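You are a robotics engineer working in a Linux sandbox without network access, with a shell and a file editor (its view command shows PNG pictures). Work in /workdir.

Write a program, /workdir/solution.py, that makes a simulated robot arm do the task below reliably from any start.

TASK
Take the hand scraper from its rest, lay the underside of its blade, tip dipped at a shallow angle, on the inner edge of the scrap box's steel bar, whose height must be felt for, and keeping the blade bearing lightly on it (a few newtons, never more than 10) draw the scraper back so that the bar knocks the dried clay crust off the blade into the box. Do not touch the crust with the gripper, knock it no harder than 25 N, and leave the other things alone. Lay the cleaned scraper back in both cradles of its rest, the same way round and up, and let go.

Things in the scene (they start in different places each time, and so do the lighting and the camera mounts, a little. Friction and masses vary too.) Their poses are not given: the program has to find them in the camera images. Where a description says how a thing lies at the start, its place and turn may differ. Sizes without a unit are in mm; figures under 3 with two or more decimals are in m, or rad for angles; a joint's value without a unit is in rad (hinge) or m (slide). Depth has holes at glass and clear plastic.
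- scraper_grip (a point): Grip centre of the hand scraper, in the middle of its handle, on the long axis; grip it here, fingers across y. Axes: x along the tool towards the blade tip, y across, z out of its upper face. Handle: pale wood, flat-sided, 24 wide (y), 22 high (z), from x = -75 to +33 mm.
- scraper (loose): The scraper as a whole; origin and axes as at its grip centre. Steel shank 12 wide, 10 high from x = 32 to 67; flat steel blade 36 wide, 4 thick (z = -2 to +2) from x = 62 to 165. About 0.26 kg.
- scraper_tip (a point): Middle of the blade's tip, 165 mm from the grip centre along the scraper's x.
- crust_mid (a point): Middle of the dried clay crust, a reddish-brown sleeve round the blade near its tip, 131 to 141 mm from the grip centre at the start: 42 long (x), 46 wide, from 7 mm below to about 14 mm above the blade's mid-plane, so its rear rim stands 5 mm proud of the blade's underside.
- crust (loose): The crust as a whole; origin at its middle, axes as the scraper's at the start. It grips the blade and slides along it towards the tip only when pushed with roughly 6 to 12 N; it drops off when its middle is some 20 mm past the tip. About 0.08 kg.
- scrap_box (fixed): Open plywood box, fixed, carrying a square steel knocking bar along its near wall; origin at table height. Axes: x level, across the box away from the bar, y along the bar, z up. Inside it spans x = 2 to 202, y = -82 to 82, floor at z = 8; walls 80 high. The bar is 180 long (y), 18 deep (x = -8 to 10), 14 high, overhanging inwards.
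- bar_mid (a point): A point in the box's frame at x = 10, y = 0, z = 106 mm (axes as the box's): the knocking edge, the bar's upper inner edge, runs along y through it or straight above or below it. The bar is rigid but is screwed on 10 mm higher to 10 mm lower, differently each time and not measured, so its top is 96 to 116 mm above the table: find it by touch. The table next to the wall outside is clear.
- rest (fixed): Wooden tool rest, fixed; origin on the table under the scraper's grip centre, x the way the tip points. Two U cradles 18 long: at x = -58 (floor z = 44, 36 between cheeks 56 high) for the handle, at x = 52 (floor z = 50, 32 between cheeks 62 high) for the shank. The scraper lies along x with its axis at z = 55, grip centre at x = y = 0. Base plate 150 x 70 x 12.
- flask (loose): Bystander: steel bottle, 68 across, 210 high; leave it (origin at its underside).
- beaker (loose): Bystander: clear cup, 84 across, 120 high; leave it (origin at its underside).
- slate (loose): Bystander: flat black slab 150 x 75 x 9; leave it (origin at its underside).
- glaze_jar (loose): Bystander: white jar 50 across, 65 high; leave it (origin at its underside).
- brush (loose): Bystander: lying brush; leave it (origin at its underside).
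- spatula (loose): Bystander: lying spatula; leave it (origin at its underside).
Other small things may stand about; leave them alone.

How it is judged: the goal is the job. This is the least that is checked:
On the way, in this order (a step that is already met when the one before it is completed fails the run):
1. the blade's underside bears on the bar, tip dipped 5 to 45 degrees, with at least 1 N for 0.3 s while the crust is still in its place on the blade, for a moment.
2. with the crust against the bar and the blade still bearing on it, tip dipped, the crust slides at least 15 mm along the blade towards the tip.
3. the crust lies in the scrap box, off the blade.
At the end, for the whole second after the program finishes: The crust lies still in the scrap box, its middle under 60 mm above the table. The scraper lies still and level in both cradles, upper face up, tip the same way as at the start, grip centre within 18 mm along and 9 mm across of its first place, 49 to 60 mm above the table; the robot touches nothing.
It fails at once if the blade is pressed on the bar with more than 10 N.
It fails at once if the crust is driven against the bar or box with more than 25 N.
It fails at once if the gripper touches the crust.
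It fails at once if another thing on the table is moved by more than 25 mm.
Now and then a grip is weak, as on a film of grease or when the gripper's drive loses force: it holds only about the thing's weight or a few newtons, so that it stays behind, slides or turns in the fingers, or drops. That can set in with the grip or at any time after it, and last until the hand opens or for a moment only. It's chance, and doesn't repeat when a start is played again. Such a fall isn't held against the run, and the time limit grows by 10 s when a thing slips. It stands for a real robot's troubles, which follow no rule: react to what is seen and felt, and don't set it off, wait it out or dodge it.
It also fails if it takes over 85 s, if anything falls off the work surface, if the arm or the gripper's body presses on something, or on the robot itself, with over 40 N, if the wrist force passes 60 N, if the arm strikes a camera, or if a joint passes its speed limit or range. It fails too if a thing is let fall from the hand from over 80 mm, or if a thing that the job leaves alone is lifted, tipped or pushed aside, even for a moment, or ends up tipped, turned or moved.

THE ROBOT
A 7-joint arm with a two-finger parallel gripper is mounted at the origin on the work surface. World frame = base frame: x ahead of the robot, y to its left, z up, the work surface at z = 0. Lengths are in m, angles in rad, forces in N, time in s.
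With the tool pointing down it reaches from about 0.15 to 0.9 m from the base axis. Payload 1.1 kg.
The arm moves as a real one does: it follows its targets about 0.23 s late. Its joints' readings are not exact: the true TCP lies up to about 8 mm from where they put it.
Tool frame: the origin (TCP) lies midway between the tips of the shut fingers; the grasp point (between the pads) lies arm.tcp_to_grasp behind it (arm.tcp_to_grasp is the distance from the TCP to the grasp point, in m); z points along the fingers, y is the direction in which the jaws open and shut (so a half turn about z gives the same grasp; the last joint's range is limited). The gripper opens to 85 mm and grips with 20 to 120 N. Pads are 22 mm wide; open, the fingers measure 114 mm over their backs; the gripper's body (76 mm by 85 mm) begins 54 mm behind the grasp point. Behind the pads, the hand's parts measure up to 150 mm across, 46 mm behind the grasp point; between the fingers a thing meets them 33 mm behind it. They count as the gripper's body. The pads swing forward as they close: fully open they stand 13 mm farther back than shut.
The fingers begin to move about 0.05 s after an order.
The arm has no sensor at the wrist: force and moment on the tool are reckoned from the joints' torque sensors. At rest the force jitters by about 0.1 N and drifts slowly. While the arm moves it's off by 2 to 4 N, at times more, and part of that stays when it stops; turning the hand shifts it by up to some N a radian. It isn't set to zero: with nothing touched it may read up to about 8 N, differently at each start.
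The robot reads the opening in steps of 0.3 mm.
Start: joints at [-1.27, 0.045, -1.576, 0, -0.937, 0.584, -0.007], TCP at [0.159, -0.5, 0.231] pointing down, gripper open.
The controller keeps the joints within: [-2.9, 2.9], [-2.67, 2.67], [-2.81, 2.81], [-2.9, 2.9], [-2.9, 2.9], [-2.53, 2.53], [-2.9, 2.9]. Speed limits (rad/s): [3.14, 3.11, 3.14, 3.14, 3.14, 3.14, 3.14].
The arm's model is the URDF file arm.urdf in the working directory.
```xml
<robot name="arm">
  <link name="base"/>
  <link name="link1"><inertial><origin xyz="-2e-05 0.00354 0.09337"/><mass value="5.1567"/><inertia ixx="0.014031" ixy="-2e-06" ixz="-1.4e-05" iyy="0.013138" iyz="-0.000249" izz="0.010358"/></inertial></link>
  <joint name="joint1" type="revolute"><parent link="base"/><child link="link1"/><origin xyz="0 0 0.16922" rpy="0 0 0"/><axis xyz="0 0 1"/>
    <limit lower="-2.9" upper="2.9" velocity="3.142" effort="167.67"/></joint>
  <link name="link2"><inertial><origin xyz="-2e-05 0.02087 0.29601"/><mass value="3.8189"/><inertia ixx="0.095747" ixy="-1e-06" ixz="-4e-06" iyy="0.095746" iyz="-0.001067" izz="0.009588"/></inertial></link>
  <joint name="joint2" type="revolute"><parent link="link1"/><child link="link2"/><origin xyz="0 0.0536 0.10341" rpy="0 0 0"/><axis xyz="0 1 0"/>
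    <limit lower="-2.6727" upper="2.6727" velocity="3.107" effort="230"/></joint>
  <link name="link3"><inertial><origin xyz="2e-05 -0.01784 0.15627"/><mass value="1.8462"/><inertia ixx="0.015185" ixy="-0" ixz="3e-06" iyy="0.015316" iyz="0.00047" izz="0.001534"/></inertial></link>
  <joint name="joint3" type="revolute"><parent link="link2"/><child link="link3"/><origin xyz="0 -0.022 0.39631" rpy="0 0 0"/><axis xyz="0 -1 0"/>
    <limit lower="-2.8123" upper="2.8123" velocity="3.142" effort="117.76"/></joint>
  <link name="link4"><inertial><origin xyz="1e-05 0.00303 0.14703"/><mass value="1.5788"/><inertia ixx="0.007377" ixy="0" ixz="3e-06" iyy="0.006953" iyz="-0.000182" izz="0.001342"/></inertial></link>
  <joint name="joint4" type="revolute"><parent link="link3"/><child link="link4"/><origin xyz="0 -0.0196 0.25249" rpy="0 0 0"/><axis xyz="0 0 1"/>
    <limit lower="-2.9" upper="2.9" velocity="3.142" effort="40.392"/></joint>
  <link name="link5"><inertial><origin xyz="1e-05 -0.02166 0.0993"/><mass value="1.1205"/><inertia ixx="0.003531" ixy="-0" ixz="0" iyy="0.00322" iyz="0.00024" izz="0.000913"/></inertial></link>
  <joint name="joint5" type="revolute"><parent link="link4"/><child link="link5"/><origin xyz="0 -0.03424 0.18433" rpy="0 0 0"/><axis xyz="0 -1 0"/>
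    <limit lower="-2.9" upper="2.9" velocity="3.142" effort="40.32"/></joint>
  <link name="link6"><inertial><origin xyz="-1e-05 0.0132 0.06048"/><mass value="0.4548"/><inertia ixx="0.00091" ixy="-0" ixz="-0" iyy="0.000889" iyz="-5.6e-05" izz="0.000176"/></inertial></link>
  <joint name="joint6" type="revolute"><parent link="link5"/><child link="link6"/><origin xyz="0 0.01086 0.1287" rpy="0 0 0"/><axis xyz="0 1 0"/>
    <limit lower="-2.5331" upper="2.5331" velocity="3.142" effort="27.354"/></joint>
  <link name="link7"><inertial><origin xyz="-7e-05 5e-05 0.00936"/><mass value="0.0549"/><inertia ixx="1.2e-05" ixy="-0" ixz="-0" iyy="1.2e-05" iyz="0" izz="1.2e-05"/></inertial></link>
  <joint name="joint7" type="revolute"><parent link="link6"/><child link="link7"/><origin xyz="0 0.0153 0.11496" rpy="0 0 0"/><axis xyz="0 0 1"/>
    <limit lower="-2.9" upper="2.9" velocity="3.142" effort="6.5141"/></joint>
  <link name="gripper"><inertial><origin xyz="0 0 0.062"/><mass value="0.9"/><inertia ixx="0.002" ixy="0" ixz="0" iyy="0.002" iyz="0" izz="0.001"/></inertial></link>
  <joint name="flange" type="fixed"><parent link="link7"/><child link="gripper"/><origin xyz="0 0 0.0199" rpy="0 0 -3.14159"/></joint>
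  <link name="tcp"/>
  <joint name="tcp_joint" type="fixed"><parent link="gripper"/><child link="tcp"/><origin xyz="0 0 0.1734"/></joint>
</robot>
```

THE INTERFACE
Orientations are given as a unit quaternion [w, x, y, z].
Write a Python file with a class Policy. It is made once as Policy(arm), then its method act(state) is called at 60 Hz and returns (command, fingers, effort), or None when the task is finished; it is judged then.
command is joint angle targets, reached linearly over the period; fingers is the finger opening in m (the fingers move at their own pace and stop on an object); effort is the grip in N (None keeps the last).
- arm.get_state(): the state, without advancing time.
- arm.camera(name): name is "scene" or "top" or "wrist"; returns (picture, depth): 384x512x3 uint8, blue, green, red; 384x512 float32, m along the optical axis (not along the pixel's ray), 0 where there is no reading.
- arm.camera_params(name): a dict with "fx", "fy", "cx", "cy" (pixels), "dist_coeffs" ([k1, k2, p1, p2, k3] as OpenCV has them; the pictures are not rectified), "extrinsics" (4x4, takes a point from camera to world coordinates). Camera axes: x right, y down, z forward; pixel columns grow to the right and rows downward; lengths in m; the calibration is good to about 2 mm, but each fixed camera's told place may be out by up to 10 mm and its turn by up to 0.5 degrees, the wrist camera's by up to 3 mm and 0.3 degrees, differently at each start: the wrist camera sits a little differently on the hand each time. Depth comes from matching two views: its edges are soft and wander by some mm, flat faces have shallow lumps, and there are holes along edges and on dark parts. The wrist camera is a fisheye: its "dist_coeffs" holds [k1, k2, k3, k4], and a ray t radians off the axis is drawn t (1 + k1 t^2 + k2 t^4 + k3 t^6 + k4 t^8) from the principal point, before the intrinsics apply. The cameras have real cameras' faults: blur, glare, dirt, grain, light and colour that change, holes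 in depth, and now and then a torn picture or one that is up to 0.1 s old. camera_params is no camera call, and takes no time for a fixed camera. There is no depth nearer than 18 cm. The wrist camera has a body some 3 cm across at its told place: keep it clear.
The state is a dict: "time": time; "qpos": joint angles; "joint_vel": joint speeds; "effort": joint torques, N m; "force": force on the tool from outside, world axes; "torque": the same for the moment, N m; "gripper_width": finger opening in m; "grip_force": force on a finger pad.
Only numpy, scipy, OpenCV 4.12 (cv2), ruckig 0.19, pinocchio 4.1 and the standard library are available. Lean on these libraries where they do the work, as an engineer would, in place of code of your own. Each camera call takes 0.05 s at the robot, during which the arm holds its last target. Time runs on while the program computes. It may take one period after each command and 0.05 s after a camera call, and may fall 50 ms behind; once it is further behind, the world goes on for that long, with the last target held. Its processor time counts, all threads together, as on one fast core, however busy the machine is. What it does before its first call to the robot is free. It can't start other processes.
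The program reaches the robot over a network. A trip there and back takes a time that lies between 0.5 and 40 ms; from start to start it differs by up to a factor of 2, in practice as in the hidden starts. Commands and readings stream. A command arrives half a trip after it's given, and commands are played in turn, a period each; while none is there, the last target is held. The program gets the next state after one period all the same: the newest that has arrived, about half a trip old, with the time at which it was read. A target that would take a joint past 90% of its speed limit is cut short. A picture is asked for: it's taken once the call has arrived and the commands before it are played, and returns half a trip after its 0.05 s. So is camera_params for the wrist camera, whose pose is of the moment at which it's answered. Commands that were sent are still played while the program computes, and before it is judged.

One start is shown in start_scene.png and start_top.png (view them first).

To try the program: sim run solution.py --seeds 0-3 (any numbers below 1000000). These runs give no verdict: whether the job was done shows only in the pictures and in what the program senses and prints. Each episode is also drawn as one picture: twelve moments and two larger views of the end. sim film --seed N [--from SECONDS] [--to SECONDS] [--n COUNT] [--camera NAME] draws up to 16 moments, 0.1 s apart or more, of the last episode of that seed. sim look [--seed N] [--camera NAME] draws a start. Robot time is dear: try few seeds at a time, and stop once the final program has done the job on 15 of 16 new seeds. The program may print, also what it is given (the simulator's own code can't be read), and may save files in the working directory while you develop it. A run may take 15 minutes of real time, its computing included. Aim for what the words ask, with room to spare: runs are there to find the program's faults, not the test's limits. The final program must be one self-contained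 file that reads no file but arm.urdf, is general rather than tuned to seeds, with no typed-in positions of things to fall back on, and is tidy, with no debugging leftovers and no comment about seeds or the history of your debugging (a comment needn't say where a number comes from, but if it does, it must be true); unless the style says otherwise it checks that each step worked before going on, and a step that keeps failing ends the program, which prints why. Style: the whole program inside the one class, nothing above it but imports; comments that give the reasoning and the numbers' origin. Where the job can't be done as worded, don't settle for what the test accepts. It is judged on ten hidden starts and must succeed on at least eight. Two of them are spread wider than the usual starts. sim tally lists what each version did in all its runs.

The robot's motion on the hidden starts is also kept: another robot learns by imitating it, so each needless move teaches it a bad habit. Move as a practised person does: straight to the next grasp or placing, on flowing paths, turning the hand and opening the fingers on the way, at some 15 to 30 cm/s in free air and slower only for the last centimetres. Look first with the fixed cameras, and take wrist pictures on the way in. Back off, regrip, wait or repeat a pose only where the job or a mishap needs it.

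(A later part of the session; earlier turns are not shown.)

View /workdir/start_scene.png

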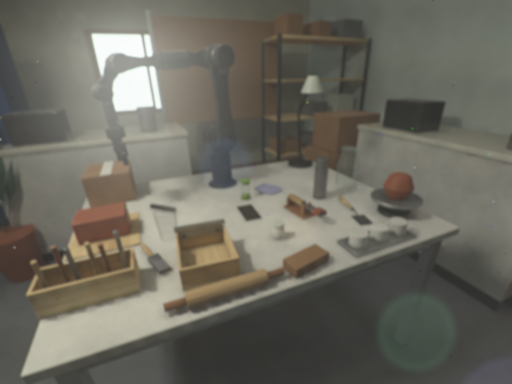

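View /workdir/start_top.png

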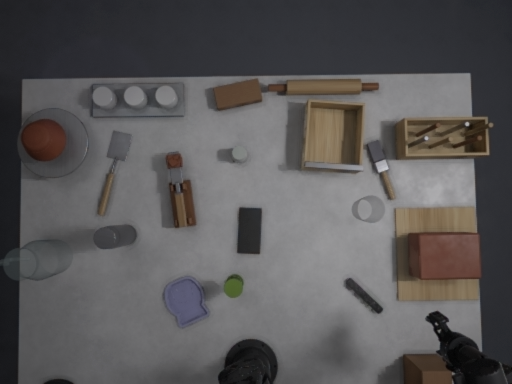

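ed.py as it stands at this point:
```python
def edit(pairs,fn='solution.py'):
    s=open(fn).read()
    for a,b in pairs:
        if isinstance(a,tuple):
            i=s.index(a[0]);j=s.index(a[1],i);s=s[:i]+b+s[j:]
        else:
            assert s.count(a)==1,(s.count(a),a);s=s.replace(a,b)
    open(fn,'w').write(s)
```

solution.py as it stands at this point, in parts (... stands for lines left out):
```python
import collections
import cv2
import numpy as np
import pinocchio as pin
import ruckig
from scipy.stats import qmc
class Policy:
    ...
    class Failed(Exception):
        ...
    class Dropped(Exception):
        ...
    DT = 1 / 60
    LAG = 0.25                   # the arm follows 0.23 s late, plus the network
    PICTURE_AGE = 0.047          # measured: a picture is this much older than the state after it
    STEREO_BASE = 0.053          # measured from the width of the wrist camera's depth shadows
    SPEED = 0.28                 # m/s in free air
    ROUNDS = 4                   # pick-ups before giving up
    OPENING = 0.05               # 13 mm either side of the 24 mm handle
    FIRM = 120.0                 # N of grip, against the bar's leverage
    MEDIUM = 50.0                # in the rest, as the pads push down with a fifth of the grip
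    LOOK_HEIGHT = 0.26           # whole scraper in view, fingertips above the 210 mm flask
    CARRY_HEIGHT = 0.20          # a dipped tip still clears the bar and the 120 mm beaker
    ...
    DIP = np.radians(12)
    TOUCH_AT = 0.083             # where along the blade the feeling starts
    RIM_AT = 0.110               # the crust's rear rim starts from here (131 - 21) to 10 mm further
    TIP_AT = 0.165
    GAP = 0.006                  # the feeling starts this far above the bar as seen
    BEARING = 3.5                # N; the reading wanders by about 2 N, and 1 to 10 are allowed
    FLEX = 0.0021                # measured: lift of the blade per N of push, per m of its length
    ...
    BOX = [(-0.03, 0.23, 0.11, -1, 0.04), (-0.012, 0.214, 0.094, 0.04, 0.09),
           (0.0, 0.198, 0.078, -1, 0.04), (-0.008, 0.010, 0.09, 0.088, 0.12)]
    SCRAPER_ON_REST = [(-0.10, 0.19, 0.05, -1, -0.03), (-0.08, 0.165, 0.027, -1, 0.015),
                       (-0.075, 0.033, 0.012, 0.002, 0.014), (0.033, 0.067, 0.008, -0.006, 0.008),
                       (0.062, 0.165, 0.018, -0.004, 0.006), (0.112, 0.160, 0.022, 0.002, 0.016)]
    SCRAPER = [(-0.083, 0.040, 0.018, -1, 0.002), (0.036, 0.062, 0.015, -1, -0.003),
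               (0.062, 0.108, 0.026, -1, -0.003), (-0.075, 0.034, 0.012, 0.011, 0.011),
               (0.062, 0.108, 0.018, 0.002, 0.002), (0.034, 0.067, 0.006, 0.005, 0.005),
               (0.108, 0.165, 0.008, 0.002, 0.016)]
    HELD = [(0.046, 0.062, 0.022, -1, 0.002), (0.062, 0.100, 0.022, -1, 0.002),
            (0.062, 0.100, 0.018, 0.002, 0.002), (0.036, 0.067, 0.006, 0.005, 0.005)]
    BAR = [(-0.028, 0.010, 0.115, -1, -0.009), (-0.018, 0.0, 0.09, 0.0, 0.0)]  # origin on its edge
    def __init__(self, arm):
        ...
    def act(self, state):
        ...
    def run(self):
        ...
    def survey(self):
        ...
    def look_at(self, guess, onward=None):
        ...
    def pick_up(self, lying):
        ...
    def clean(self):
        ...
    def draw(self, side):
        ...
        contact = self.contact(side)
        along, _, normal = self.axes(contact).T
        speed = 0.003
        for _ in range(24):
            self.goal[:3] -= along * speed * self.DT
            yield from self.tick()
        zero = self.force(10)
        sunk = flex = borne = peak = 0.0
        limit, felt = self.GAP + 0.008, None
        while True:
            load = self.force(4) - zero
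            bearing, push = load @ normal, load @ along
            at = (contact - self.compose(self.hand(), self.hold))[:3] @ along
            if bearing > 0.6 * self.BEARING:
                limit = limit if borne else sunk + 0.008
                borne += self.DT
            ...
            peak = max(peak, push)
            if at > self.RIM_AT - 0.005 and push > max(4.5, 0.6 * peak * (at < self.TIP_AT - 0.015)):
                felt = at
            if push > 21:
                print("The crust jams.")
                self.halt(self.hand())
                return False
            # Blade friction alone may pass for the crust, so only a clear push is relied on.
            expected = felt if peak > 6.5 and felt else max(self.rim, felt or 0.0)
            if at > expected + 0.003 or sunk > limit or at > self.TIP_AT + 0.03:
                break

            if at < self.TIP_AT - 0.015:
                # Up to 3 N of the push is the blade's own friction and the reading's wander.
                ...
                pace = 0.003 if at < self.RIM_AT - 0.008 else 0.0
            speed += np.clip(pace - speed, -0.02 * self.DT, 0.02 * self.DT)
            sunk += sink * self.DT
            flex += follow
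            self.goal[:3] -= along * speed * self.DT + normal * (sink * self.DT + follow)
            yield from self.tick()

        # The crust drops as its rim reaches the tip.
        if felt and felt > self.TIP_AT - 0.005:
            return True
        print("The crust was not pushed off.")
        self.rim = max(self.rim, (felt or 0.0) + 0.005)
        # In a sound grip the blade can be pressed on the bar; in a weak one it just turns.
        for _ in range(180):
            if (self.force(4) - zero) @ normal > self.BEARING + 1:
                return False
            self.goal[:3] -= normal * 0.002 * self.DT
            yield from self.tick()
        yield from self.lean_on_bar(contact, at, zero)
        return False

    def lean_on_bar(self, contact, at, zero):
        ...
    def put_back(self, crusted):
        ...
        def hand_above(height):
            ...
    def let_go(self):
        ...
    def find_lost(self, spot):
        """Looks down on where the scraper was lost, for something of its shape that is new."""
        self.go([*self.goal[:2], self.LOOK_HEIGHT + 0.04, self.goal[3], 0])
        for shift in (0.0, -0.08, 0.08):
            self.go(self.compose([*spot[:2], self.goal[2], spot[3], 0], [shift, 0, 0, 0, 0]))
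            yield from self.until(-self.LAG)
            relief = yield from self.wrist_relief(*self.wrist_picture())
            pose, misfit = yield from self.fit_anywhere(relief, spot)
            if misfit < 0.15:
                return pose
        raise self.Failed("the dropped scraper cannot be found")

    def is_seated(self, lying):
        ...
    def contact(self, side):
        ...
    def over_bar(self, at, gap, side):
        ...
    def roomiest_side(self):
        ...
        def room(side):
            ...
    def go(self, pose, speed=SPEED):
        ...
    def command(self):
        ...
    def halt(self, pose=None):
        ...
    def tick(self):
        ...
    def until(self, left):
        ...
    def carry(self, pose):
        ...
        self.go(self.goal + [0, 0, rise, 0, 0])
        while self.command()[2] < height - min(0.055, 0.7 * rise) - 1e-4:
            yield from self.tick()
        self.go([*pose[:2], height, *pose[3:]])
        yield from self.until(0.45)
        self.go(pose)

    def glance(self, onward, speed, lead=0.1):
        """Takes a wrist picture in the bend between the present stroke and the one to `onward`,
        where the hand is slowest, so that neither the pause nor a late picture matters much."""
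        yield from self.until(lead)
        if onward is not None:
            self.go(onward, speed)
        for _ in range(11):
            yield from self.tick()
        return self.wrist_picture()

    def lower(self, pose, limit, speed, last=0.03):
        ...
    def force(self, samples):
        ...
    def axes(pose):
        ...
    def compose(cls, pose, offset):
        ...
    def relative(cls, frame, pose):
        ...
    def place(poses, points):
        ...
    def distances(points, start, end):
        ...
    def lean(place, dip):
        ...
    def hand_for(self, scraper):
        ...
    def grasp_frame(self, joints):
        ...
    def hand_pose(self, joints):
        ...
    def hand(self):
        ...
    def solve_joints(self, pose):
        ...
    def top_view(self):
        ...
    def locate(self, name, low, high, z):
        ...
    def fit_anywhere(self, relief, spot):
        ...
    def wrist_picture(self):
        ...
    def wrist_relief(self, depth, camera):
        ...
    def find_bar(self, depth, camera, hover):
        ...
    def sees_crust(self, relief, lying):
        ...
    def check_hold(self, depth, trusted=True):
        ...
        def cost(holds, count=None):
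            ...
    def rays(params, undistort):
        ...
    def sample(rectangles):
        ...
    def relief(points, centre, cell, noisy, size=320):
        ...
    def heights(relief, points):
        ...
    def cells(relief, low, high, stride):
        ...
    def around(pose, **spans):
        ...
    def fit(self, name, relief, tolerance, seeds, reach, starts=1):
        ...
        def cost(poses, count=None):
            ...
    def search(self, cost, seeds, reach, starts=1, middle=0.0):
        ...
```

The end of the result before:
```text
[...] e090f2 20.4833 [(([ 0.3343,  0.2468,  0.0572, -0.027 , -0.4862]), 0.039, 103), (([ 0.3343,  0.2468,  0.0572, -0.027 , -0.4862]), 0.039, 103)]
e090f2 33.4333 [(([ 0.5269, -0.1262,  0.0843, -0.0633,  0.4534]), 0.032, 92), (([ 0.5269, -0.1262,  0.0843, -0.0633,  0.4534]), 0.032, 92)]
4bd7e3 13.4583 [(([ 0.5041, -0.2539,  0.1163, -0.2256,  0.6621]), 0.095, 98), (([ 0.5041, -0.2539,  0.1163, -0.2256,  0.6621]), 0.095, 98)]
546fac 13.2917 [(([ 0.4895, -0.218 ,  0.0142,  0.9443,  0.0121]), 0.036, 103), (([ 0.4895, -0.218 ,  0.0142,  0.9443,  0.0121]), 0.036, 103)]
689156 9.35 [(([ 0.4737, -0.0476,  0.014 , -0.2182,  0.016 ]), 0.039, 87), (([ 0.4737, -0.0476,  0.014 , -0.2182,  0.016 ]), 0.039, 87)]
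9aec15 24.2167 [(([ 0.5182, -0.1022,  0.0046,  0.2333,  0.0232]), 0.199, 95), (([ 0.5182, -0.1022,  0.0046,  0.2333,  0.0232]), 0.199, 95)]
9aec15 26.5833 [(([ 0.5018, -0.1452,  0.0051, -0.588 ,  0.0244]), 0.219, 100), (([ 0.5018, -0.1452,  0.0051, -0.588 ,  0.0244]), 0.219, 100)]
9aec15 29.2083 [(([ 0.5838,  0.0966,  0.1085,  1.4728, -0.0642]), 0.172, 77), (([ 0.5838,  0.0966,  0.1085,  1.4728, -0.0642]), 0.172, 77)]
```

```bash
cd /workdir; python3 - <<'E'
from ed import edit
edit([
("if misfit < 0.15:","if misfit < 0.13:"),
("speed, lead=0.1):","speed, lead=0.0):"),
("        sunk = flex = borne = peak = 0.0\n        limit, felt = self.GAP + 0.008, None\n","        sunk = flex = borne = peak = felt = 0.0\n        limit = self.GAP + 0.008\n"),
(("            # Blade friction alone may pass","                break\n"),'''            # The crust drops as its rim reaches the tip, and its push fades shortly before.
            nearly_off = felt > self.TIP_AT - 0.012
            expected = max(felt, self.TIP_AT if nearly_off else self.rim)
            if at > expected + 0.003 or sunk > limit or at > self.TIP_AT + 0.03:
'''),
("        # The crust drops as its rim reaches the tip.\n        if felt and felt > self.TIP_AT - 0.005:\n","        if nearly_off and at > self.TIP_AT:\n"),
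("(felt or 0.0) + 0.005","felt + 0.005"),
("            if (self.force(4) - zero) @ normal > self.BEARING + 1:","            if (self.force(4) - zero) @ normal > self.BEARING + 1 or at > self.TIP_AT - 0.005:"),
])
E
cat solution.py; awk 'length>100' solution.py | wc -l
```

```bash
cd /workdir; cat > sc.txt <<'E'
{'d067ce':('draw',5.0,99,.02394),'f9aa40':('draw',8.5,99,.02397),'57a48c':('clean',0.9,.09,.0242)}
E
cat solution.py wrap.txt tamper.txt > dev.py; sim run dev.py --seeds 8,9,11 | grep -v -e locate -e printed
```

```text
import collections

import cv2
import numpy as np
import pinocchio as pin
import ruckig
from scipy.stats import qmc


class Policy:
    """Knocks the clay crust off the scraper on the scrap box's bar and puts the scraper back.

    The job is one generator, advanced once per control period. A pose is (x, y, z, yaw, dip):
    its x axis points along the scraper, and a positive dip lowers the tip. The hand's pose is
    that of its grasp point, with the wrist camera on the tip's side.
    """

    class Failed(Exception):
        """The job cannot go on."""

    class Dropped(Exception):
        """The fingers no longer hold the scraper."""

    DT = 1 / 60
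    LAG = 0.25                   # the arm follows 0.23 s late, plus the network
    PICTURE_AGE = 0.047          # measured: a picture is this much older than the state after it
    STEREO_BASE = 0.053          # measured from the width of the wrist camera's depth shadows
    SPEED = 0.28                 # m/s in free air
    ROUNDS = 4                   # pick-ups before giving up

    OPENING = 0.05               # 13 mm either side of the 24 mm handle
    FIRM = 120.0                 # N of grip, against the bar's leverage
    MEDIUM = 50.0                # in the rest, as the pads push down with a fifth of the grip
    LOOK_HEIGHT = 0.26           # whole scraper in view, fingertips above the 210 mm flask
    CARRY_HEIGHT = 0.20          # a dipped tip still clears the bar and the 120 mm beaker

    # A shallow dip keeps the crust's push along the blade. At 12 degrees the shank, 3 mm proud
    # of the blade up to x = 67, clears the bar once the edge is past x = 81.
    DIP = np.radians(12)
    TOUCH_AT = 0.083             # where along the blade the feeling starts
    RIM_AT = 0.110               # the crust's rear rim starts from here (131 - 21) to 10 mm further
    TIP_AT = 0.165
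    GAP = 0.006                  # the feeling starts this far above the bar as seen
    BEARING = 3.5                # N; the reading wanders by about 2 N, and 1 to 10 are allowed
    FLEX = 0.0021                # measured: lift of the blade per N of push, per m of its length

    # Shapes seen from above, as rectangles (x from, x to, half width, lowest, highest surface);
    # a later one overrides an earlier one. The first ones are the lower ground round the thing.
    BOX = [(-0.03, 0.23, 0.11, -1, 0.04), (-0.012, 0.214, 0.094, 0.04, 0.09),
           (0.0, 0.198, 0.078, -1, 0.04), (-0.008, 0.010, 0.09, 0.088, 0.12)]
    SCRAPER_ON_REST = [(-0.10, 0.19, 0.05, -1, -0.03), (-0.08, 0.165, 0.027, -1, 0.015),
                       (-0.075, 0.033, 0.012, 0.002, 0.014), (0.033, 0.067, 0.008, -0.006, 0.008),
                       (0.062, 0.165, 0.018, -0.004, 0.006), (0.112, 0.160, 0.022, 0.002, 0.016)]
    SCRAPER = [(-0.083, 0.040, 0.018, -1, 0.002), (0.036, 0.062, 0.015, -1, -0.003),
               (0.062, 0.108, 0.026, -1, -0.003), (-0.075, 0.034, 0.012, 0.011, 0.011),
               (0.062, 0.108, 0.018, 0.002, 0.002), (0.034, 0.067, 0.006, 0.005, 0.005),
               (0.108, 0.165, 0.008, 0.002, 0.016)]
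    HELD = [(0.046, 0.062, 0.022, -1, 0.002), (0.062, 0.100, 0.022, -1, 0.002),
            (0.062, 0.100, 0.018, 0.002, 0.002), (0.036, 0.067, 0.006, 0.005, 0.005)]
    BAR = [(-0.028, 0.010, 0.115, -1, -0.009), (-0.018, 0.0, 0.09, 0.0, 0.0)]  # origin on its edge

    def __init__(self, arm):
        cv2.setNumThreads(1)
        self.arm = arm
        self.model = pin.buildModelFromUrdf("arm.urdf")
        self.data = self.model.createData()
        self.tcp = self.model.getFrameId("tcp")
        self.shapes = {name: self.sample(getattr(self, name))
                       for name in ("BOX", "SCRAPER_ON_REST", "SCRAPER", "HELD", "BAR")}
        self.rng = np.random.default_rng(0)
        self.forces = collections.deque(maxlen=15)
        self.strokes = []
        self.clock = self.arrival = 0.0
        self.opening, self.grip = 0.085, self.FIRM
        self.holding = self.slipped = False
        self.rim = self.RIM_AT + 0.015    # by here the crust must have been felt
        self.state = None
        self.job = self.run()

    def act(self, state):
        if self.state is None:
            self.joints = np.array(state["qpos"])
            self.goal, self.wrist_bend = self.hand_pose(self.joints), self.joints[5]
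        self.state = state
        self.forces.append(np.array(state["force"]))
        try:
            next(self.job)
        except StopIteration:
            return None
        except self.Failed as reason:
            print("Stopped:", reason)
            return None
        self.clock += self.DT
        self.joints = self.solve_joints(self.command())
        return self.joints, self.opening, self.grip

    # ------------------------------------------------------------------ the job

    def run(self):
        guess = yield from self.survey()
        self.rest = guess
        lying, _ = yield from self.look_at(guess, onward=guess + [0, 0, 0.05, 0, 0])
        self.rest = lying.copy()
        self.edge[:2] += (lying - guess)[:2]    # the top camera misplaces both alike
        crusted, knocked = True, False
        for _ in range(self.ROUNDS):
            try:
                square = yield from self.pick_up(lying)
                if crusted and square:
                    knocked = yield from self.clean()
                    crusted = not knocked
                guess = yield from self.put_back(crusted)
            except self.Dropped:
                print("The grip on the scraper is lost.")
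                self.halt()
                yield from self.let_go()
                guess = yield from self.find_lost(self.hand())
            lying, seen = yield from self.look_at(guess)
            crusted = crusted if seen is None else seen
            if not crusted and self.is_seated(lying):
                print("Done: the crust is knocked off and the scraper is back in its rest." if knocked
                      else "The scraper is back in its rest, but the crust came off unfelt.")
                return
        raise self.Failed("the crust is still on the blade" if crusted
                          else "the scraper does not lie in its cradles")

    def survey(self):
        """Finds the box, the scraper and the tall things with the top camera."""
        for _ in range(3):
            self.overview, self.tall = yield from self.top_view()
            box, box_misfit = yield from self.locate("BOX", 0.085, 0.125, 0.0)
            scraper, misfit = yield from self.locate("SCRAPER_ON_REST", 0.05, 0.08, 0.055)
            if max(box_misfit, misfit) < 0.12:
                self.edge = self.compose(box, [0.010, 0, 0.106, 0, 0])
                return scraper
        raise self.Failed("the top camera does not show the box and the scraper")

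    def look_at(self, guess, onward=None):
        """Goes above the scraper; returns its pose and whether it bears a crust (None: unseen)."""
        for attempt in range(3):
            if attempt == 1:
                guess = yield from self.find_lost(guess)
            self.go([*guess[:2], self.LOOK_HEIGHT, guess[3], 0])
            picture = yield from self.glance(None if attempt else onward, 0.22)
            relief = yield from self.wrist_relief(*picture)
            seeds = self.around(guess, x=(0.024, 9), y=(0.018, 7), z=(0.008, 3), yaw=(0.05, 3))
            pose, misfit = yield from self.fit("SCRAPER", relief, 0.004, seeds,
                                               [0.02, 0.006, 0.006, 0.08, 0.08])
            if misfit < 0.18:
                return pose, self.sees_crust(relief, pose)
        raise self.Failed("the wrist camera does not show the scraper where it should lie")

    def pick_up(self, lying):
        """Grips the handle and lifts it a little; returns whether it sits square in the hand."""
        # Off the rest there may be something right under the handle, so the fingertips, 19 mm
        # beyond the grasp point, stay 4 mm above its underside.
        seated = self.is_seated(lying)
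        grasp = self.compose(lying, [0, 0, 0 if seated else 0.012, 0, 0])
        grasp[4] = 0 if seated else self.lean(grasp, grasp[4])
        self.opening, self.grip = self.OPENING, self.MEDIUM
        yield from self.lower(grasp, 15.0, 0.06 if seated else 0.025)
        self.opening = 0.0
        for _ in range(60):
            yield
            if self.state["grip_force"] > 0.5 * self.MEDIUM:
                break
        self.hold = self.relative(self.goal, lying)
        self.holding, self.slipped = True, False
        # The blade's shoulders lie only 1 mm ahead of the front cradle: ease them off it.
        start = self.goal[2]
        self.go(self.compose(self.goal, [0.003, 0, 0, 0, 0]))
        self.go(self.goal + [0, 0, 0.06, 0, 0], 0.09)
        # 35 mm up, the table is far enough from the camera to show round the blade.
        while self.hand()[2] < start + 0.035 and self.arrival - self.clock > -self.LAG:
            if self.hand()[2] > start + 0.004:
                self.grip = self.FIRM
            yield from self.tick()
        return (yield from self.check_hold(self.wrist_picture()[0], trusted=False))

    def clean(self):
        """Carries the scraper to the bar and draws it; returns whether the crust came off."""
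        for _ in range(3):
            side = self.roomiest_side()
            # From here the bar is beyond the camera's 18 cm and shows beside the narrow shank.
            hover = self.over_bar(0.045, 0.095, side)
            yield from self.carry(hover)
            depth, camera = yield from self.glance(self.over_bar(0.068, 0.05, side), 0.1)
            if not (yield from self.check_hold(depth)):
                return False
            yield from self.find_bar(depth, camera, hover)
            self.go(self.over_bar(self.TOUCH_AT, self.GAP, side), 0.1)
            yield from self.until(0.0)
            if (yield from self.draw(side)):
                return True
        return False

    def draw(self, side):
        """Feels for the bar and draws the blade over it; returns whether the crust came off.

        The hand is drawing back slowly all the while it feels: reversing the shoulder joint
        against its friction makes the hand dip by 2 to 4 mm, too much with the blade on the bar.
        """
        contact = self.contact(side)
        along, _, normal = self.axes(contact).T
        speed = 0.003
        for _ in range(24):
            self.goal[:3] -= along * speed * self.DT
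            yield from self.tick()
        zero = self.force(10)
        sunk = flex = borne = peak = felt = 0.0
        limit = self.GAP + 0.008
        while True:
            load = self.force(4) - zero
            bearing, push = load @ normal, load @ along
            at = (contact - self.compose(self.hand(), self.hold))[:3] @ along
            if bearing > 0.6 * self.BEARING:
                limit = limit if borne else sunk + 0.008
                borne += self.DT
            # The crust takes 6 N or more, steadily but for its last 15 mm; friction adds to that.
            peak = max(peak, push)
            if at > self.RIM_AT - 0.005 and push > max(4.5, 0.6 * peak * (at < self.TIP_AT - 0.015)):
                felt = at
            if push > 21:
                print("The crust jams.")
                self.halt(self.hand())
                return False
            # The crust drops as its rim reaches the tip, and its push fades shortly before.
            nearly_off = felt > self.TIP_AT - 0.012
            expected = max(felt, self.TIP_AT if nearly_off else self.rim)
            if at > expected + 0.003 or sunk > limit or at > self.TIP_AT + 0.03:
                break

            if at < self.TIP_AT - 0.015:
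                # Up to 3 N of the push is the blade's own friction and the reading's wander.
                knock = max(push - 3.0, 0.0) if at > self.RIM_AT - 0.005 else 0.0
                # The bar's upright face pushes the dipped crust partly upwards; that share of
                # the force does not come through the blade.
                wanted = self.BEARING + knock * np.tan(self.DIP)
                # The contact measures about 3 N/mm. 0.5 mm/s per N then closes the loop at
                # 1.5 rad/s, which the arm's lag allows; an overload is backed off harder.
                sink = 0.0005 * min(wanted - bearing, self.BEARING) - 0.001 * max(bearing - 7, 0)
                # The knock bends the wrist back and would lift the blade off: follow it at once.
                # The longer the lever, the more the bearing force bends it too (measured).
                follow = self.FLEX * at * knock - flex
                sink += 0.02 * speed if borne else 0.0
            else:
                # The wrist springs back when the crust lets go, so ease off by 2 mm before.
                sink, follow = -0.15 * speed, 0.0
            if borne > 0.6:
                pace = 0.016 if felt and at > self.rim - 0.003 else 0.008
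            else:
                pace = 0.003 if at < self.RIM_AT - 0.008 else 0.0
            speed += np.clip(pace - speed, -0.02 * self.DT, 0.02 * self.DT)
            sunk += sink * self.DT
            flex += follow
            self.goal[:3] -= along * speed * self.DT + normal * (sink * self.DT + follow)
            yield from self.tick()

        if nearly_off and at > self.TIP_AT:
            return True
        print("The crust was not pushed off.")
        self.rim = max(self.rim, felt + 0.005)
        # In a sound grip the blade can be pressed on the bar; in a weak one it just turns.
        for _ in range(180):
            if (self.force(4) - zero) @ normal > self.BEARING + 1 or at > self.TIP_AT - 0.005:
                return False
            self.goal[:3] -= normal * 0.002 * self.DT
            yield from self.tick()
        yield from self.lean_on_bar(contact, at, zero)
        return False

    def lean_on_bar(self, contact, at, zero):
        """Lifted in a weak grip the scraper would fall, so its handle is lowered to the table."""
        reach = at - 0.018                                  # to the bar's outer edge
        tilt = np.arcsin(min((contact[2] - 0.009) / (reach + 0.075), 0.8))
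        outer = self.compose(np.r_[contact[:4], 0], [-0.018, 0, 0, 0, -tilt])
        leaning = self.compose(outer, [-reach, 0, 0.002, 0, 0])
        self.go([*leaning[:4], self.lean(leaning, -tilt)], 0.06)
        while self.arrival - self.clock > -self.LAG:
            if (self.force(4) - zero)[2] > 5.0:
                self.halt(self.hand())      # it holds after all
                return
            yield from self.tick()
        raise self.Dropped

    def put_back(self, crusted):
        """Lays the scraper in the rest and lets go; returns where it should now lie."""
        # 4 mm forward is midway between the blade's shoulders and the handle's end fouling the
        # front cradle. With the crust on, it must lie further back or it may tip over.
        seat = self.compose(self.rest, [0.001 if crusted else 0.004, 0, 0, 0, 0])
< truncated lines 291-495 >
...bian(self.model, self.data, joints, self.tcp,
                                                pin.LOCAL_WORLD_ALIGNED)[:, free]
            frame = self.grasp_frame(joints)
            error = np.r_[tcp - self.data.oMf[self.tcp].translation,
                          pin.log3(rotation @ frame.rotation.T)]
            joints[free] += np.linalg.solve(jacobian.T @ jacobian + 1e-5 * np.eye(6),
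                                            jacobian.T @ error)
        return np.clip(joints, self.model.lowerPositionLimit + 0.02,
                       self.model.upperPositionLimit - 0.02)

    # ------------------------------------------------------------------ seeing
    # Everything is found by its shape in depth, which the changing light hardly alters.

    def top_view(self):
        """The table's relief, and the points that stand higher than the beaker."""
        params = self.arm.camera_params("top")
        camera = np.array(params["extrinsics"])
        rays = self.rays(params, cv2.undistortPoints)
        depths = [self.arm.camera("top")[1].ravel() for _ in range(3)]   # 5 mm of noise each
        points = np.concatenate([rays[d > 0] * d[d > 0, None] for d in depths]) @ camera[:3, :3].T
        # The table is level and at z = 0, which corrects the camera's told tilt and height.
        table = points[::23]
        table = table[(np.abs(table[:, 2] + camera[2, 3]) < 0.04)]
        terms, flat = np.c_[table[:, :2], np.ones(len(table))], slice(None)
        for tolerance in (0.02, 0.012, 0.009, 0.009):
            plane = np.linalg.lstsq(terms[flat], table[flat, 2], rcond=None)[0]
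            flat = np.abs(terms @ plane - table[:, 2]) < tolerance
        points = points @ pin.exp3(np.array([-plane[1], plane[0], 0])).T
        points += [*camera[:2, 3], -plane[2]]
        relief = self.relief(points, camera[:2, 3], 0.004, noisy=True)
        tall = self.cells(relief, 0.14, 0.3, 1)
        own_hand = np.linalg.norm(tall[:, :2] - self.goal[:2], axis=1) < 0.1

        params = self.arm.camera_params("wrist")
        self.wrist = params
        self.wrist_rays = self.rays(params, cv2.fisheye.undistortPoints)
        self.mount = self.grasp_frame(self.joints).inverse().homogeneous @ params["extrinsics"]
        yield
        return relief, tall[~own_hand]

    def locate(self, name, low, high, z):
        """Tries a shape on every spot of the overview that is from `low` to `high` tall."""
        cells = self.cells(self.overview, low, high, 2)
        cells = cells[np.linalg.norm(cells[:, :2], axis=1) < 0.85]
        cells[:, 2] = z
        # The bar is on the near wall and the tip points away from the robot, give or take.
        turns = self.around(np.zeros(5), yaw=(1.05, 21))
        seeds = (np.pad(cells, ((0, 0), (0, 2)))[:, None] + turns).reshape(-1, 5)
        return (yield from self.fit(name, self.overview, 0.015, seeds,
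                                    [0.02, 0.012, 0, 0.1, 0], starts=3))

    def fit_anywhere(self, relief, spot):
        """Tries the scraper, turned and dipped every way, on what has risen since the overview."""
        cells = self.cells(relief, 0.014, 0.16, 3)
        new = ~(cells[:, 2] < self.heights(self.overview, cells) + 0.01)
        at_rest = np.linalg.norm(cells[:, :2] - self.rest[:2], axis=1) < 0.05
        near = np.linalg.norm(cells[:, :2] - spot[:2], axis=1) < 0.2
        # The handle's top is 24 mm wide, so there is as high ground 7 mm to every side.
        sides = self.heights(relief, cells[:, None] + 0.007 * np.r_[np.eye(3)[:2], -np.eye(3)[:2]])
        broad = ~np.any(np.abs(sides - cells[:, 2:]) > 0.009, axis=1)
        cells = self.rng.permutation(cells[(new | at_rest) & near & broad])[:150] - [0, 0, 0.011]
        turns = self.around(np.array([0, 0, 0, spot[3], 0]), yaw=(1.6, 25), dip=(0.84, 15))
        seeds = (np.pad(cells, ((0, 0), (0, 2)))[:, None] + turns).reshape(-1, 5)
        return (yield from self.fit("SCRAPER", relief, 0.008, seeds,
                                    [0.04, 0.012, 0.008, 0.15, 0.15], starts=8))

    def wrist_picture(self):
        """A depth picture, and the camera's pose at the moment it was taken."""
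        depth = self.arm.camera("wrist")[1]
        state = self.arm.get_state()
        joints = np.array(state["qpos"]) - self.PICTURE_AGE * np.array(state["joint_vel"])
        return depth, self.grasp_frame(joints).homogeneous @ self.mount

    def wrist_relief(self, depth, camera):
        depth = depth.ravel()
        points = (self.wrist_rays[depth > 0] * depth[depth > 0, None]) @ camera[:3, :3].T
        yield from self.tick()
        relief = self.relief(points + camera[:3, 3], camera[:2, 3], 0.002, noisy=False)
        yield from self.tick()
        return relief

    def find_bar(self, depth, camera, hover):
        """Corrects the edge's place. The camera that placed the grip now places the bar, so the
        errors of its mount and of the joints' readings drop out."""
        for _ in range(4):
            relief = yield from self.wrist_relief(depth, camera)
            seeds = self.around(self.edge, x=(0.024, 13), z=(0.021, 15))
            edge, _ = yield from self.fit("BAR", relief, 0.004, seeds,
                                               [0.006, 0.004, 0.004, 0.04, 0])
            points, low, _ = self.shapes["BAR"]
            top = self.heights(relief, self.place(edge[None], points[low > -1])[0])
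            top = top[np.abs(top - edge[2]) < 0.004]
            if len(top) > 50:
                self.edge = edge
                self.edge[2] = np.median(top)
                return
            self.go(hover)
            depth, camera = yield from self.glance(None, 0.0)
        raise self.Failed("the wrist camera does not show the bar")

    def sees_crust(self, relief, lying):
        """The crust stands 12 mm above the blade and covers most of its last 55 mm."""
        line = self.place(lying[None], self.around(np.array([0.14, 0, 0, 0, 0]),
                                                   x=(0.022, 12), y=(0.012, 5))[:, :3])[0]
        above = self.heights(relief, line) - line[:, 2]
        above = above[np.isfinite(above)]
        return bool(np.mean(above > 0.007) > 0.25) if len(above) > 12 else None

    def check_hold(self, depth, trusted=True):
        """Measures how the scraper sits in the hand; returns whether that is fit to work with.

        It is too near for depth, but its outline shows as a hole: the right edge as the camera
        sees it, the left edge as the stereo partner does. Their spacing gives the distance.
        """
        focal, rows, columns = self.wrist["fx"], *depth.shape
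        row, column = np.nonzero(depth)
        shifted = np.rint(column - focal * self.STEREO_BASE / depth[row, column]).astype(int)
        partner = np.zeros_like(depth)
        partner[row, np.maximum(shifted, 0)] = depth[row, column]
        views = [cv2.morphologyEx(view, cv2.MORPH_CLOSE, np.ones((3, 3))) for view in (depth, partner)]
        points, low, _ = self.shapes["HELD"]
        solid, left = low > -1, points[:, 1] > 0
        k1 = self.wrist["dist_coeffs"][0]
        expected = self.hold

        def cost(holds, count=None):
            x, y, z = ((self.place(holds, points[:count]) - self.mount[:3, 3])
                       @ self.mount[:3, :3]).transpose(2, 0, 1)
            radius = np.hypot(x, y) + 1e-9
            angle = np.arctan2(radius, z)
            scale = angle * (1 + k1 * angle ** 2) / radius
            u = self.wrist["cx"] + focal * scale * x
            v = np.rint(self.wrist["cy"] + self.wrist["fy"] * scale * y).astype(int)
            inside, v = (v >= 0) & (v < rows), np.clip(v, 0, rows - 1)
            clear = [inside & (view[v, np.clip(np.rint(at).astype(int), 0, columns - 1)] > z + 0.012)
                     for view, at in zip(views, (u, u - focal * self.STEREO_BASE / z))]
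            # Seeing through the scraper is impossible; a hole beside it is merely unlikely.
            beside = np.where(left[:count], clear[1], clear[0])
            wrong = np.where(solid[:count], clear[0] | clear[1], 0.5 * ~beside)
            # The outline tells height from dip poorly, and the pads hardly let it sink.
            return wrong.mean(axis=1) + 1.5 * np.abs(holds[:, 2] - expected[2])

        yield from self.tick()
        reach = [0.006, 0.004, 0.003, 0.05, 0.08]
        seeds = self.around(expected, x=(0.006, 5), y=(0.003, 3), dip=(0.06, 3))
        hold, misfit = yield from self.search(cost, seeds, reach)
        if misfit > 0.045:
            seeds = self.around(np.array([0.01, hold[1], expected[2], 0, 0.15]),
                                x=(0.048, 25), dip=(0.9, 31))
            far, far_misfit = yield from self.search(cost, seeds, reach, starts=2)
            if far_misfit < misfit - 0.02:
                hold = far
        slipped = abs(hold[0] - expected[0]) > 0.012 or abs(hold[4] - expected[4]) > 0.12
        # Across, the fingers centre it. A change under 4 mm in the blade's height is noise, as is
        # any small change in a picture that is not trusted.
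        rise = (self.compose(hold, [0.08, 0, 0, 0, 0]) - self.compose(expected, [0.08, 0, 0, 0, 0]))[2]
        self.slipped |= slipped
        if slipped or trusted:
            z, dip = (hold if abs(rise) > 0.004 else expected)[[2, 4]]
            self.hold = np.array([hold[0], 0, z, 0, dip])
        square = not slipped and abs(self.hold[0]) < 0.02 and -0.37 < self.hold[4] < 0.3
        if not square:
            print("The scraper sits askew in the hand.")
        return square

    # ------------------------------------------------------------------ fitting shapes

    @staticmethod
    def rays(params, undistort):
        """Each pixel's ray, scaled to unit depth."""
        matrix = np.array([[params["fx"], 0, params["cx"]], [0, params["fy"], params["cy"]], [0, 0, 1]])
        pixels = np.mgrid[:512, :384].T.reshape(-1, 1, 2).astype(np.float32)
        rays = undistort(pixels, matrix, np.array(params["dist_coeffs"], float))[:, 0]
        return np.c_[rays, np.ones(len(rays))]

    @staticmethod
    def sample(rectangles):
        """Evenly strewn points of a shape, with the heights its surface may have at each."""
        parts = np.array(rectangles)
        width = parts[:, 2].max()
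        xy = qmc.scale(qmc.Halton(2, scramble=False).random(1500),
                       [parts[:, 0].min(), -width], [parts[:, 1].max(), width])
        bounds = np.full((len(xy), 2), np.nan)
        for start, end, half, low, high in parts:
            bounds[(xy[:, 0] >= start) & (xy[:, 0] <= end) & (np.abs(xy[:, 1]) <= half)] = low, high
        known = np.isfinite(bounds[:, 0])
        low, high = bounds[known].T
        return np.c_[xy[known], high], low, high

    @staticmethod
    def relief(points, centre, cell, noisy, size=320):
        """A square grid of heights, NaN where nothing was seen and on its rim. A cell takes its
        highest point, which keeps overhangs sharp, or the mean if the points are noisy."""
        corner = centre - cell * size / 2
        i, j = np.clip(((points[:, :2] - corner) / cell).astype(int), 0, size - 1).T
        index = i * size + j
        counts = np.bincount(index, minlength=size * size)
        if noisy:
            grid = np.bincount(index, points[:, 2], size * size) / np.maximum(counts, 1)
        else:
            grid = np.full(size * size, -1.0)
            np.maximum.at(grid, index, points[:, 2])
        grid = np.where(counts > 0, grid, np.nan).reshape(size, size)
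        grid[[0, -1]] = grid[:, [0, -1]] = np.nan
        return grid, corner, cell

    @staticmethod
    def heights(relief, points):
        grid, corner, cell = relief
        index = np.clip(((points[..., :2] - corner) / cell).astype(int), 0, len(grid) - 1)
        return grid[index[..., 0], index[..., 1]]

    @staticmethod
    def cells(relief, low, high, stride):
        """Every `stride`th cell that is from `low` to `high` tall, as points."""
        grid, corner, cell = relief
        thinned = grid[::stride, ::stride]
        index = np.argwhere((thinned > low) & (thinned < high)) * stride
        return np.c_[corner + (index + 0.5) * cell, grid[index[:, 0], index[:, 1]]]

    @staticmethod
    def around(pose, **spans):
        """A grid of poses round `pose`; each span is (reach to either side, number of steps)."""
        steps = [np.linspace(-reach, reach, count) for reach, count in
                 (spans.get(name, (0, 1)) for name in ("x", "y", "z", "yaw", "dip"))]
        return pose + np.stack(np.meshgrid(*steps), axis=-1).reshape(-1, 5)

    def fit(self, name, relief, tolerance, seeds, reach, starts=1):
        """Returns a shape's pose in a relief, and the share of its points out by `tolerance`.

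        Unseen, a point on the thing counts 0.4, and one on the ground beside it, which is often
        in its shadow, nothing.
        """
        points, low, high = self.shapes[name]
        unseen = np.where(low > -1, 0.4, 0.0)

        def cost(poses, count=None):
            placed = self.place(poses, points[:count])
            excess = self.heights(relief, placed) - placed[..., 2]
            error = np.maximum(np.maximum(excess, (low - high)[:count] - excess), 0)
            error = np.minimum(error / tolerance, 1) ** 2
            return np.where(np.isnan(error), unseen[:count], error).mean(axis=1)
        return (yield from self.search(cost, seeds, reach, starts, points[:, 0].mean()))

    def search(self, cost, seeds, reach, starts=1, middle=0.0):
        """Refines the best seeds by scanning one freedom at a time, as the costs have no gradient.

        The work is dealt out over control periods, so that the arm's commands keep flowing.
        """
        if not len(seeds):
            return None, 1.0
        rough = []
        for first in range(0, len(seeds), 800):
            rough.extend(cost(seeds[first:first + 800], 120))
            yield from self.tick()
        results = []
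        for pose in seeds[np.argsort(rough)[:starts]]:
            for scale in (1.0, 1.0, 0.7, 0.4, 0.25):
                for freedom in np.flatnonzero(reach):
                    steps = np.zeros((21, 5))
                    steps[:, freedom] = np.linspace(-1, 1, 21) * reach[freedom] * scale
                    # Turning about the shape's middle leaves its place much as it was.
                    steps[:, 1:3] += steps[:, 3:] * [-middle, middle]
                    trials = pose + np.c_[steps[:, :3] @ self.axes(pose).T, steps[:, 3:]]
                    costs = cost(trials)
                    # The mean of the nearly best lands in the middle of a flat minimum.
                    pose = np.average(trials, axis=0, weights=np.exp((costs.min() - costs) / 0.001))
                if scale != 0.4:
                    yield from self.tick()
            results.append((pose, cost(pose[None])[0]))
        return min(results, key=lambda result: result[1])
9
```

```text
seed 8: ran (1.96 s)
  peaks (forces smoothed over 0.04 s; joint_speed as a share of its limit): {'wrist_N': 0.03, 'joint_speed': 0.0}
    Traceback (most recent call last):
      File "/workdir/dev.py", line 775, in act
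        try: r=Base.act(s,st)
               ~~~~~~~~^^^^^^
      File "/workdir/dev.py", line 87, in act
        next(self.job)
        ~~~~^^^^^^^^^^
      File "/workdir/dev.py", line 100, in run
        guess = yield from self.survey()
                ^^^^^^^^^^^^^^^^^^^^^^^^
      File "/workdir/dev.py", line 132, in survey
      File "/workdir/dev.py", line 793, in f
        r=yield from getattr(Base,n)(s,*a,**k)
          ^^^^^^^^^^^^^^^^^^^^^^^^^^^^^^^^^^^^
    TypeError: 'tuple' object is not callable
    id d067ce
seed 9: ran (2.02 s)
  peaks (forces smoothed over 0.04 s; joint_speed as a share of its limit): {'wrist_N': 0.03, 'joint_speed': 0.0}
    Traceback (most recent call last):
      File "/workdir/dev.py", line 775, in act
        try: r=Base.act(s,st)
               ~~~~~~~~^^^^^^
      File "/workdir/dev.py", line 87, in act
        next(self.job)
        ~~~~^^^^^^^^^^
      File "/workdir/dev.py", line 100, in run
        guess = yield from self.survey()
                ^^^^^^^^^^^^^^^^^^^^^^^^
      File "/workdir/dev.py", line 132, in survey
      File "/workdir/dev.py", line 793, in f
        r=yield from getattr(Base,n)(s,*a,**k)
          ^^^^^^^^^^^^^^^^^^^^^^^^^^^^^^^^^^^^
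    TypeError: 'tuple' object is not callable
    id f9aa40
seed 11: ran (1.97 s)
  peaks (forces smoothed over 0.04 s; joint_speed as a share of its limit): {'wrist_N': 0.03, 'joint_speed': 0.0}
    Traceback (most recent call last):
      File "/workdir/dev.py", line 775, in act
        try: r=Base.act(s,st)
               ~~~~~~~~^^^^^^
      File "/workdir/dev.py", line 87, in act
        next(self.job)
        ~~~~^^^^^^^^^^
      File "/workdir/dev.py", line 100, in run
        guess = yield from self.survey()
                ^^^^^^^^^^^^^^^^^^^^^^^^
      File "/workdir/dev.py", line 132, in survey
      File "/workdir/dev.py", line 793, in f
        r=yield from getattr(Base,n)(s,*a,**k)
          ^^^^^^^^^^^^^^^^^^^^^^^^^^^^^^^^^^^^
    TypeError: 'tuple' object is not callable
    id 57a48c
seed 8 drawn, picture: /workdir/pics/film_45_8.png
seed 9 drawn, picture: /workdir/pics/film_45_9.png
seed 11 drawn, picture: /workdir/pics/film_45_11.png
3 run
```

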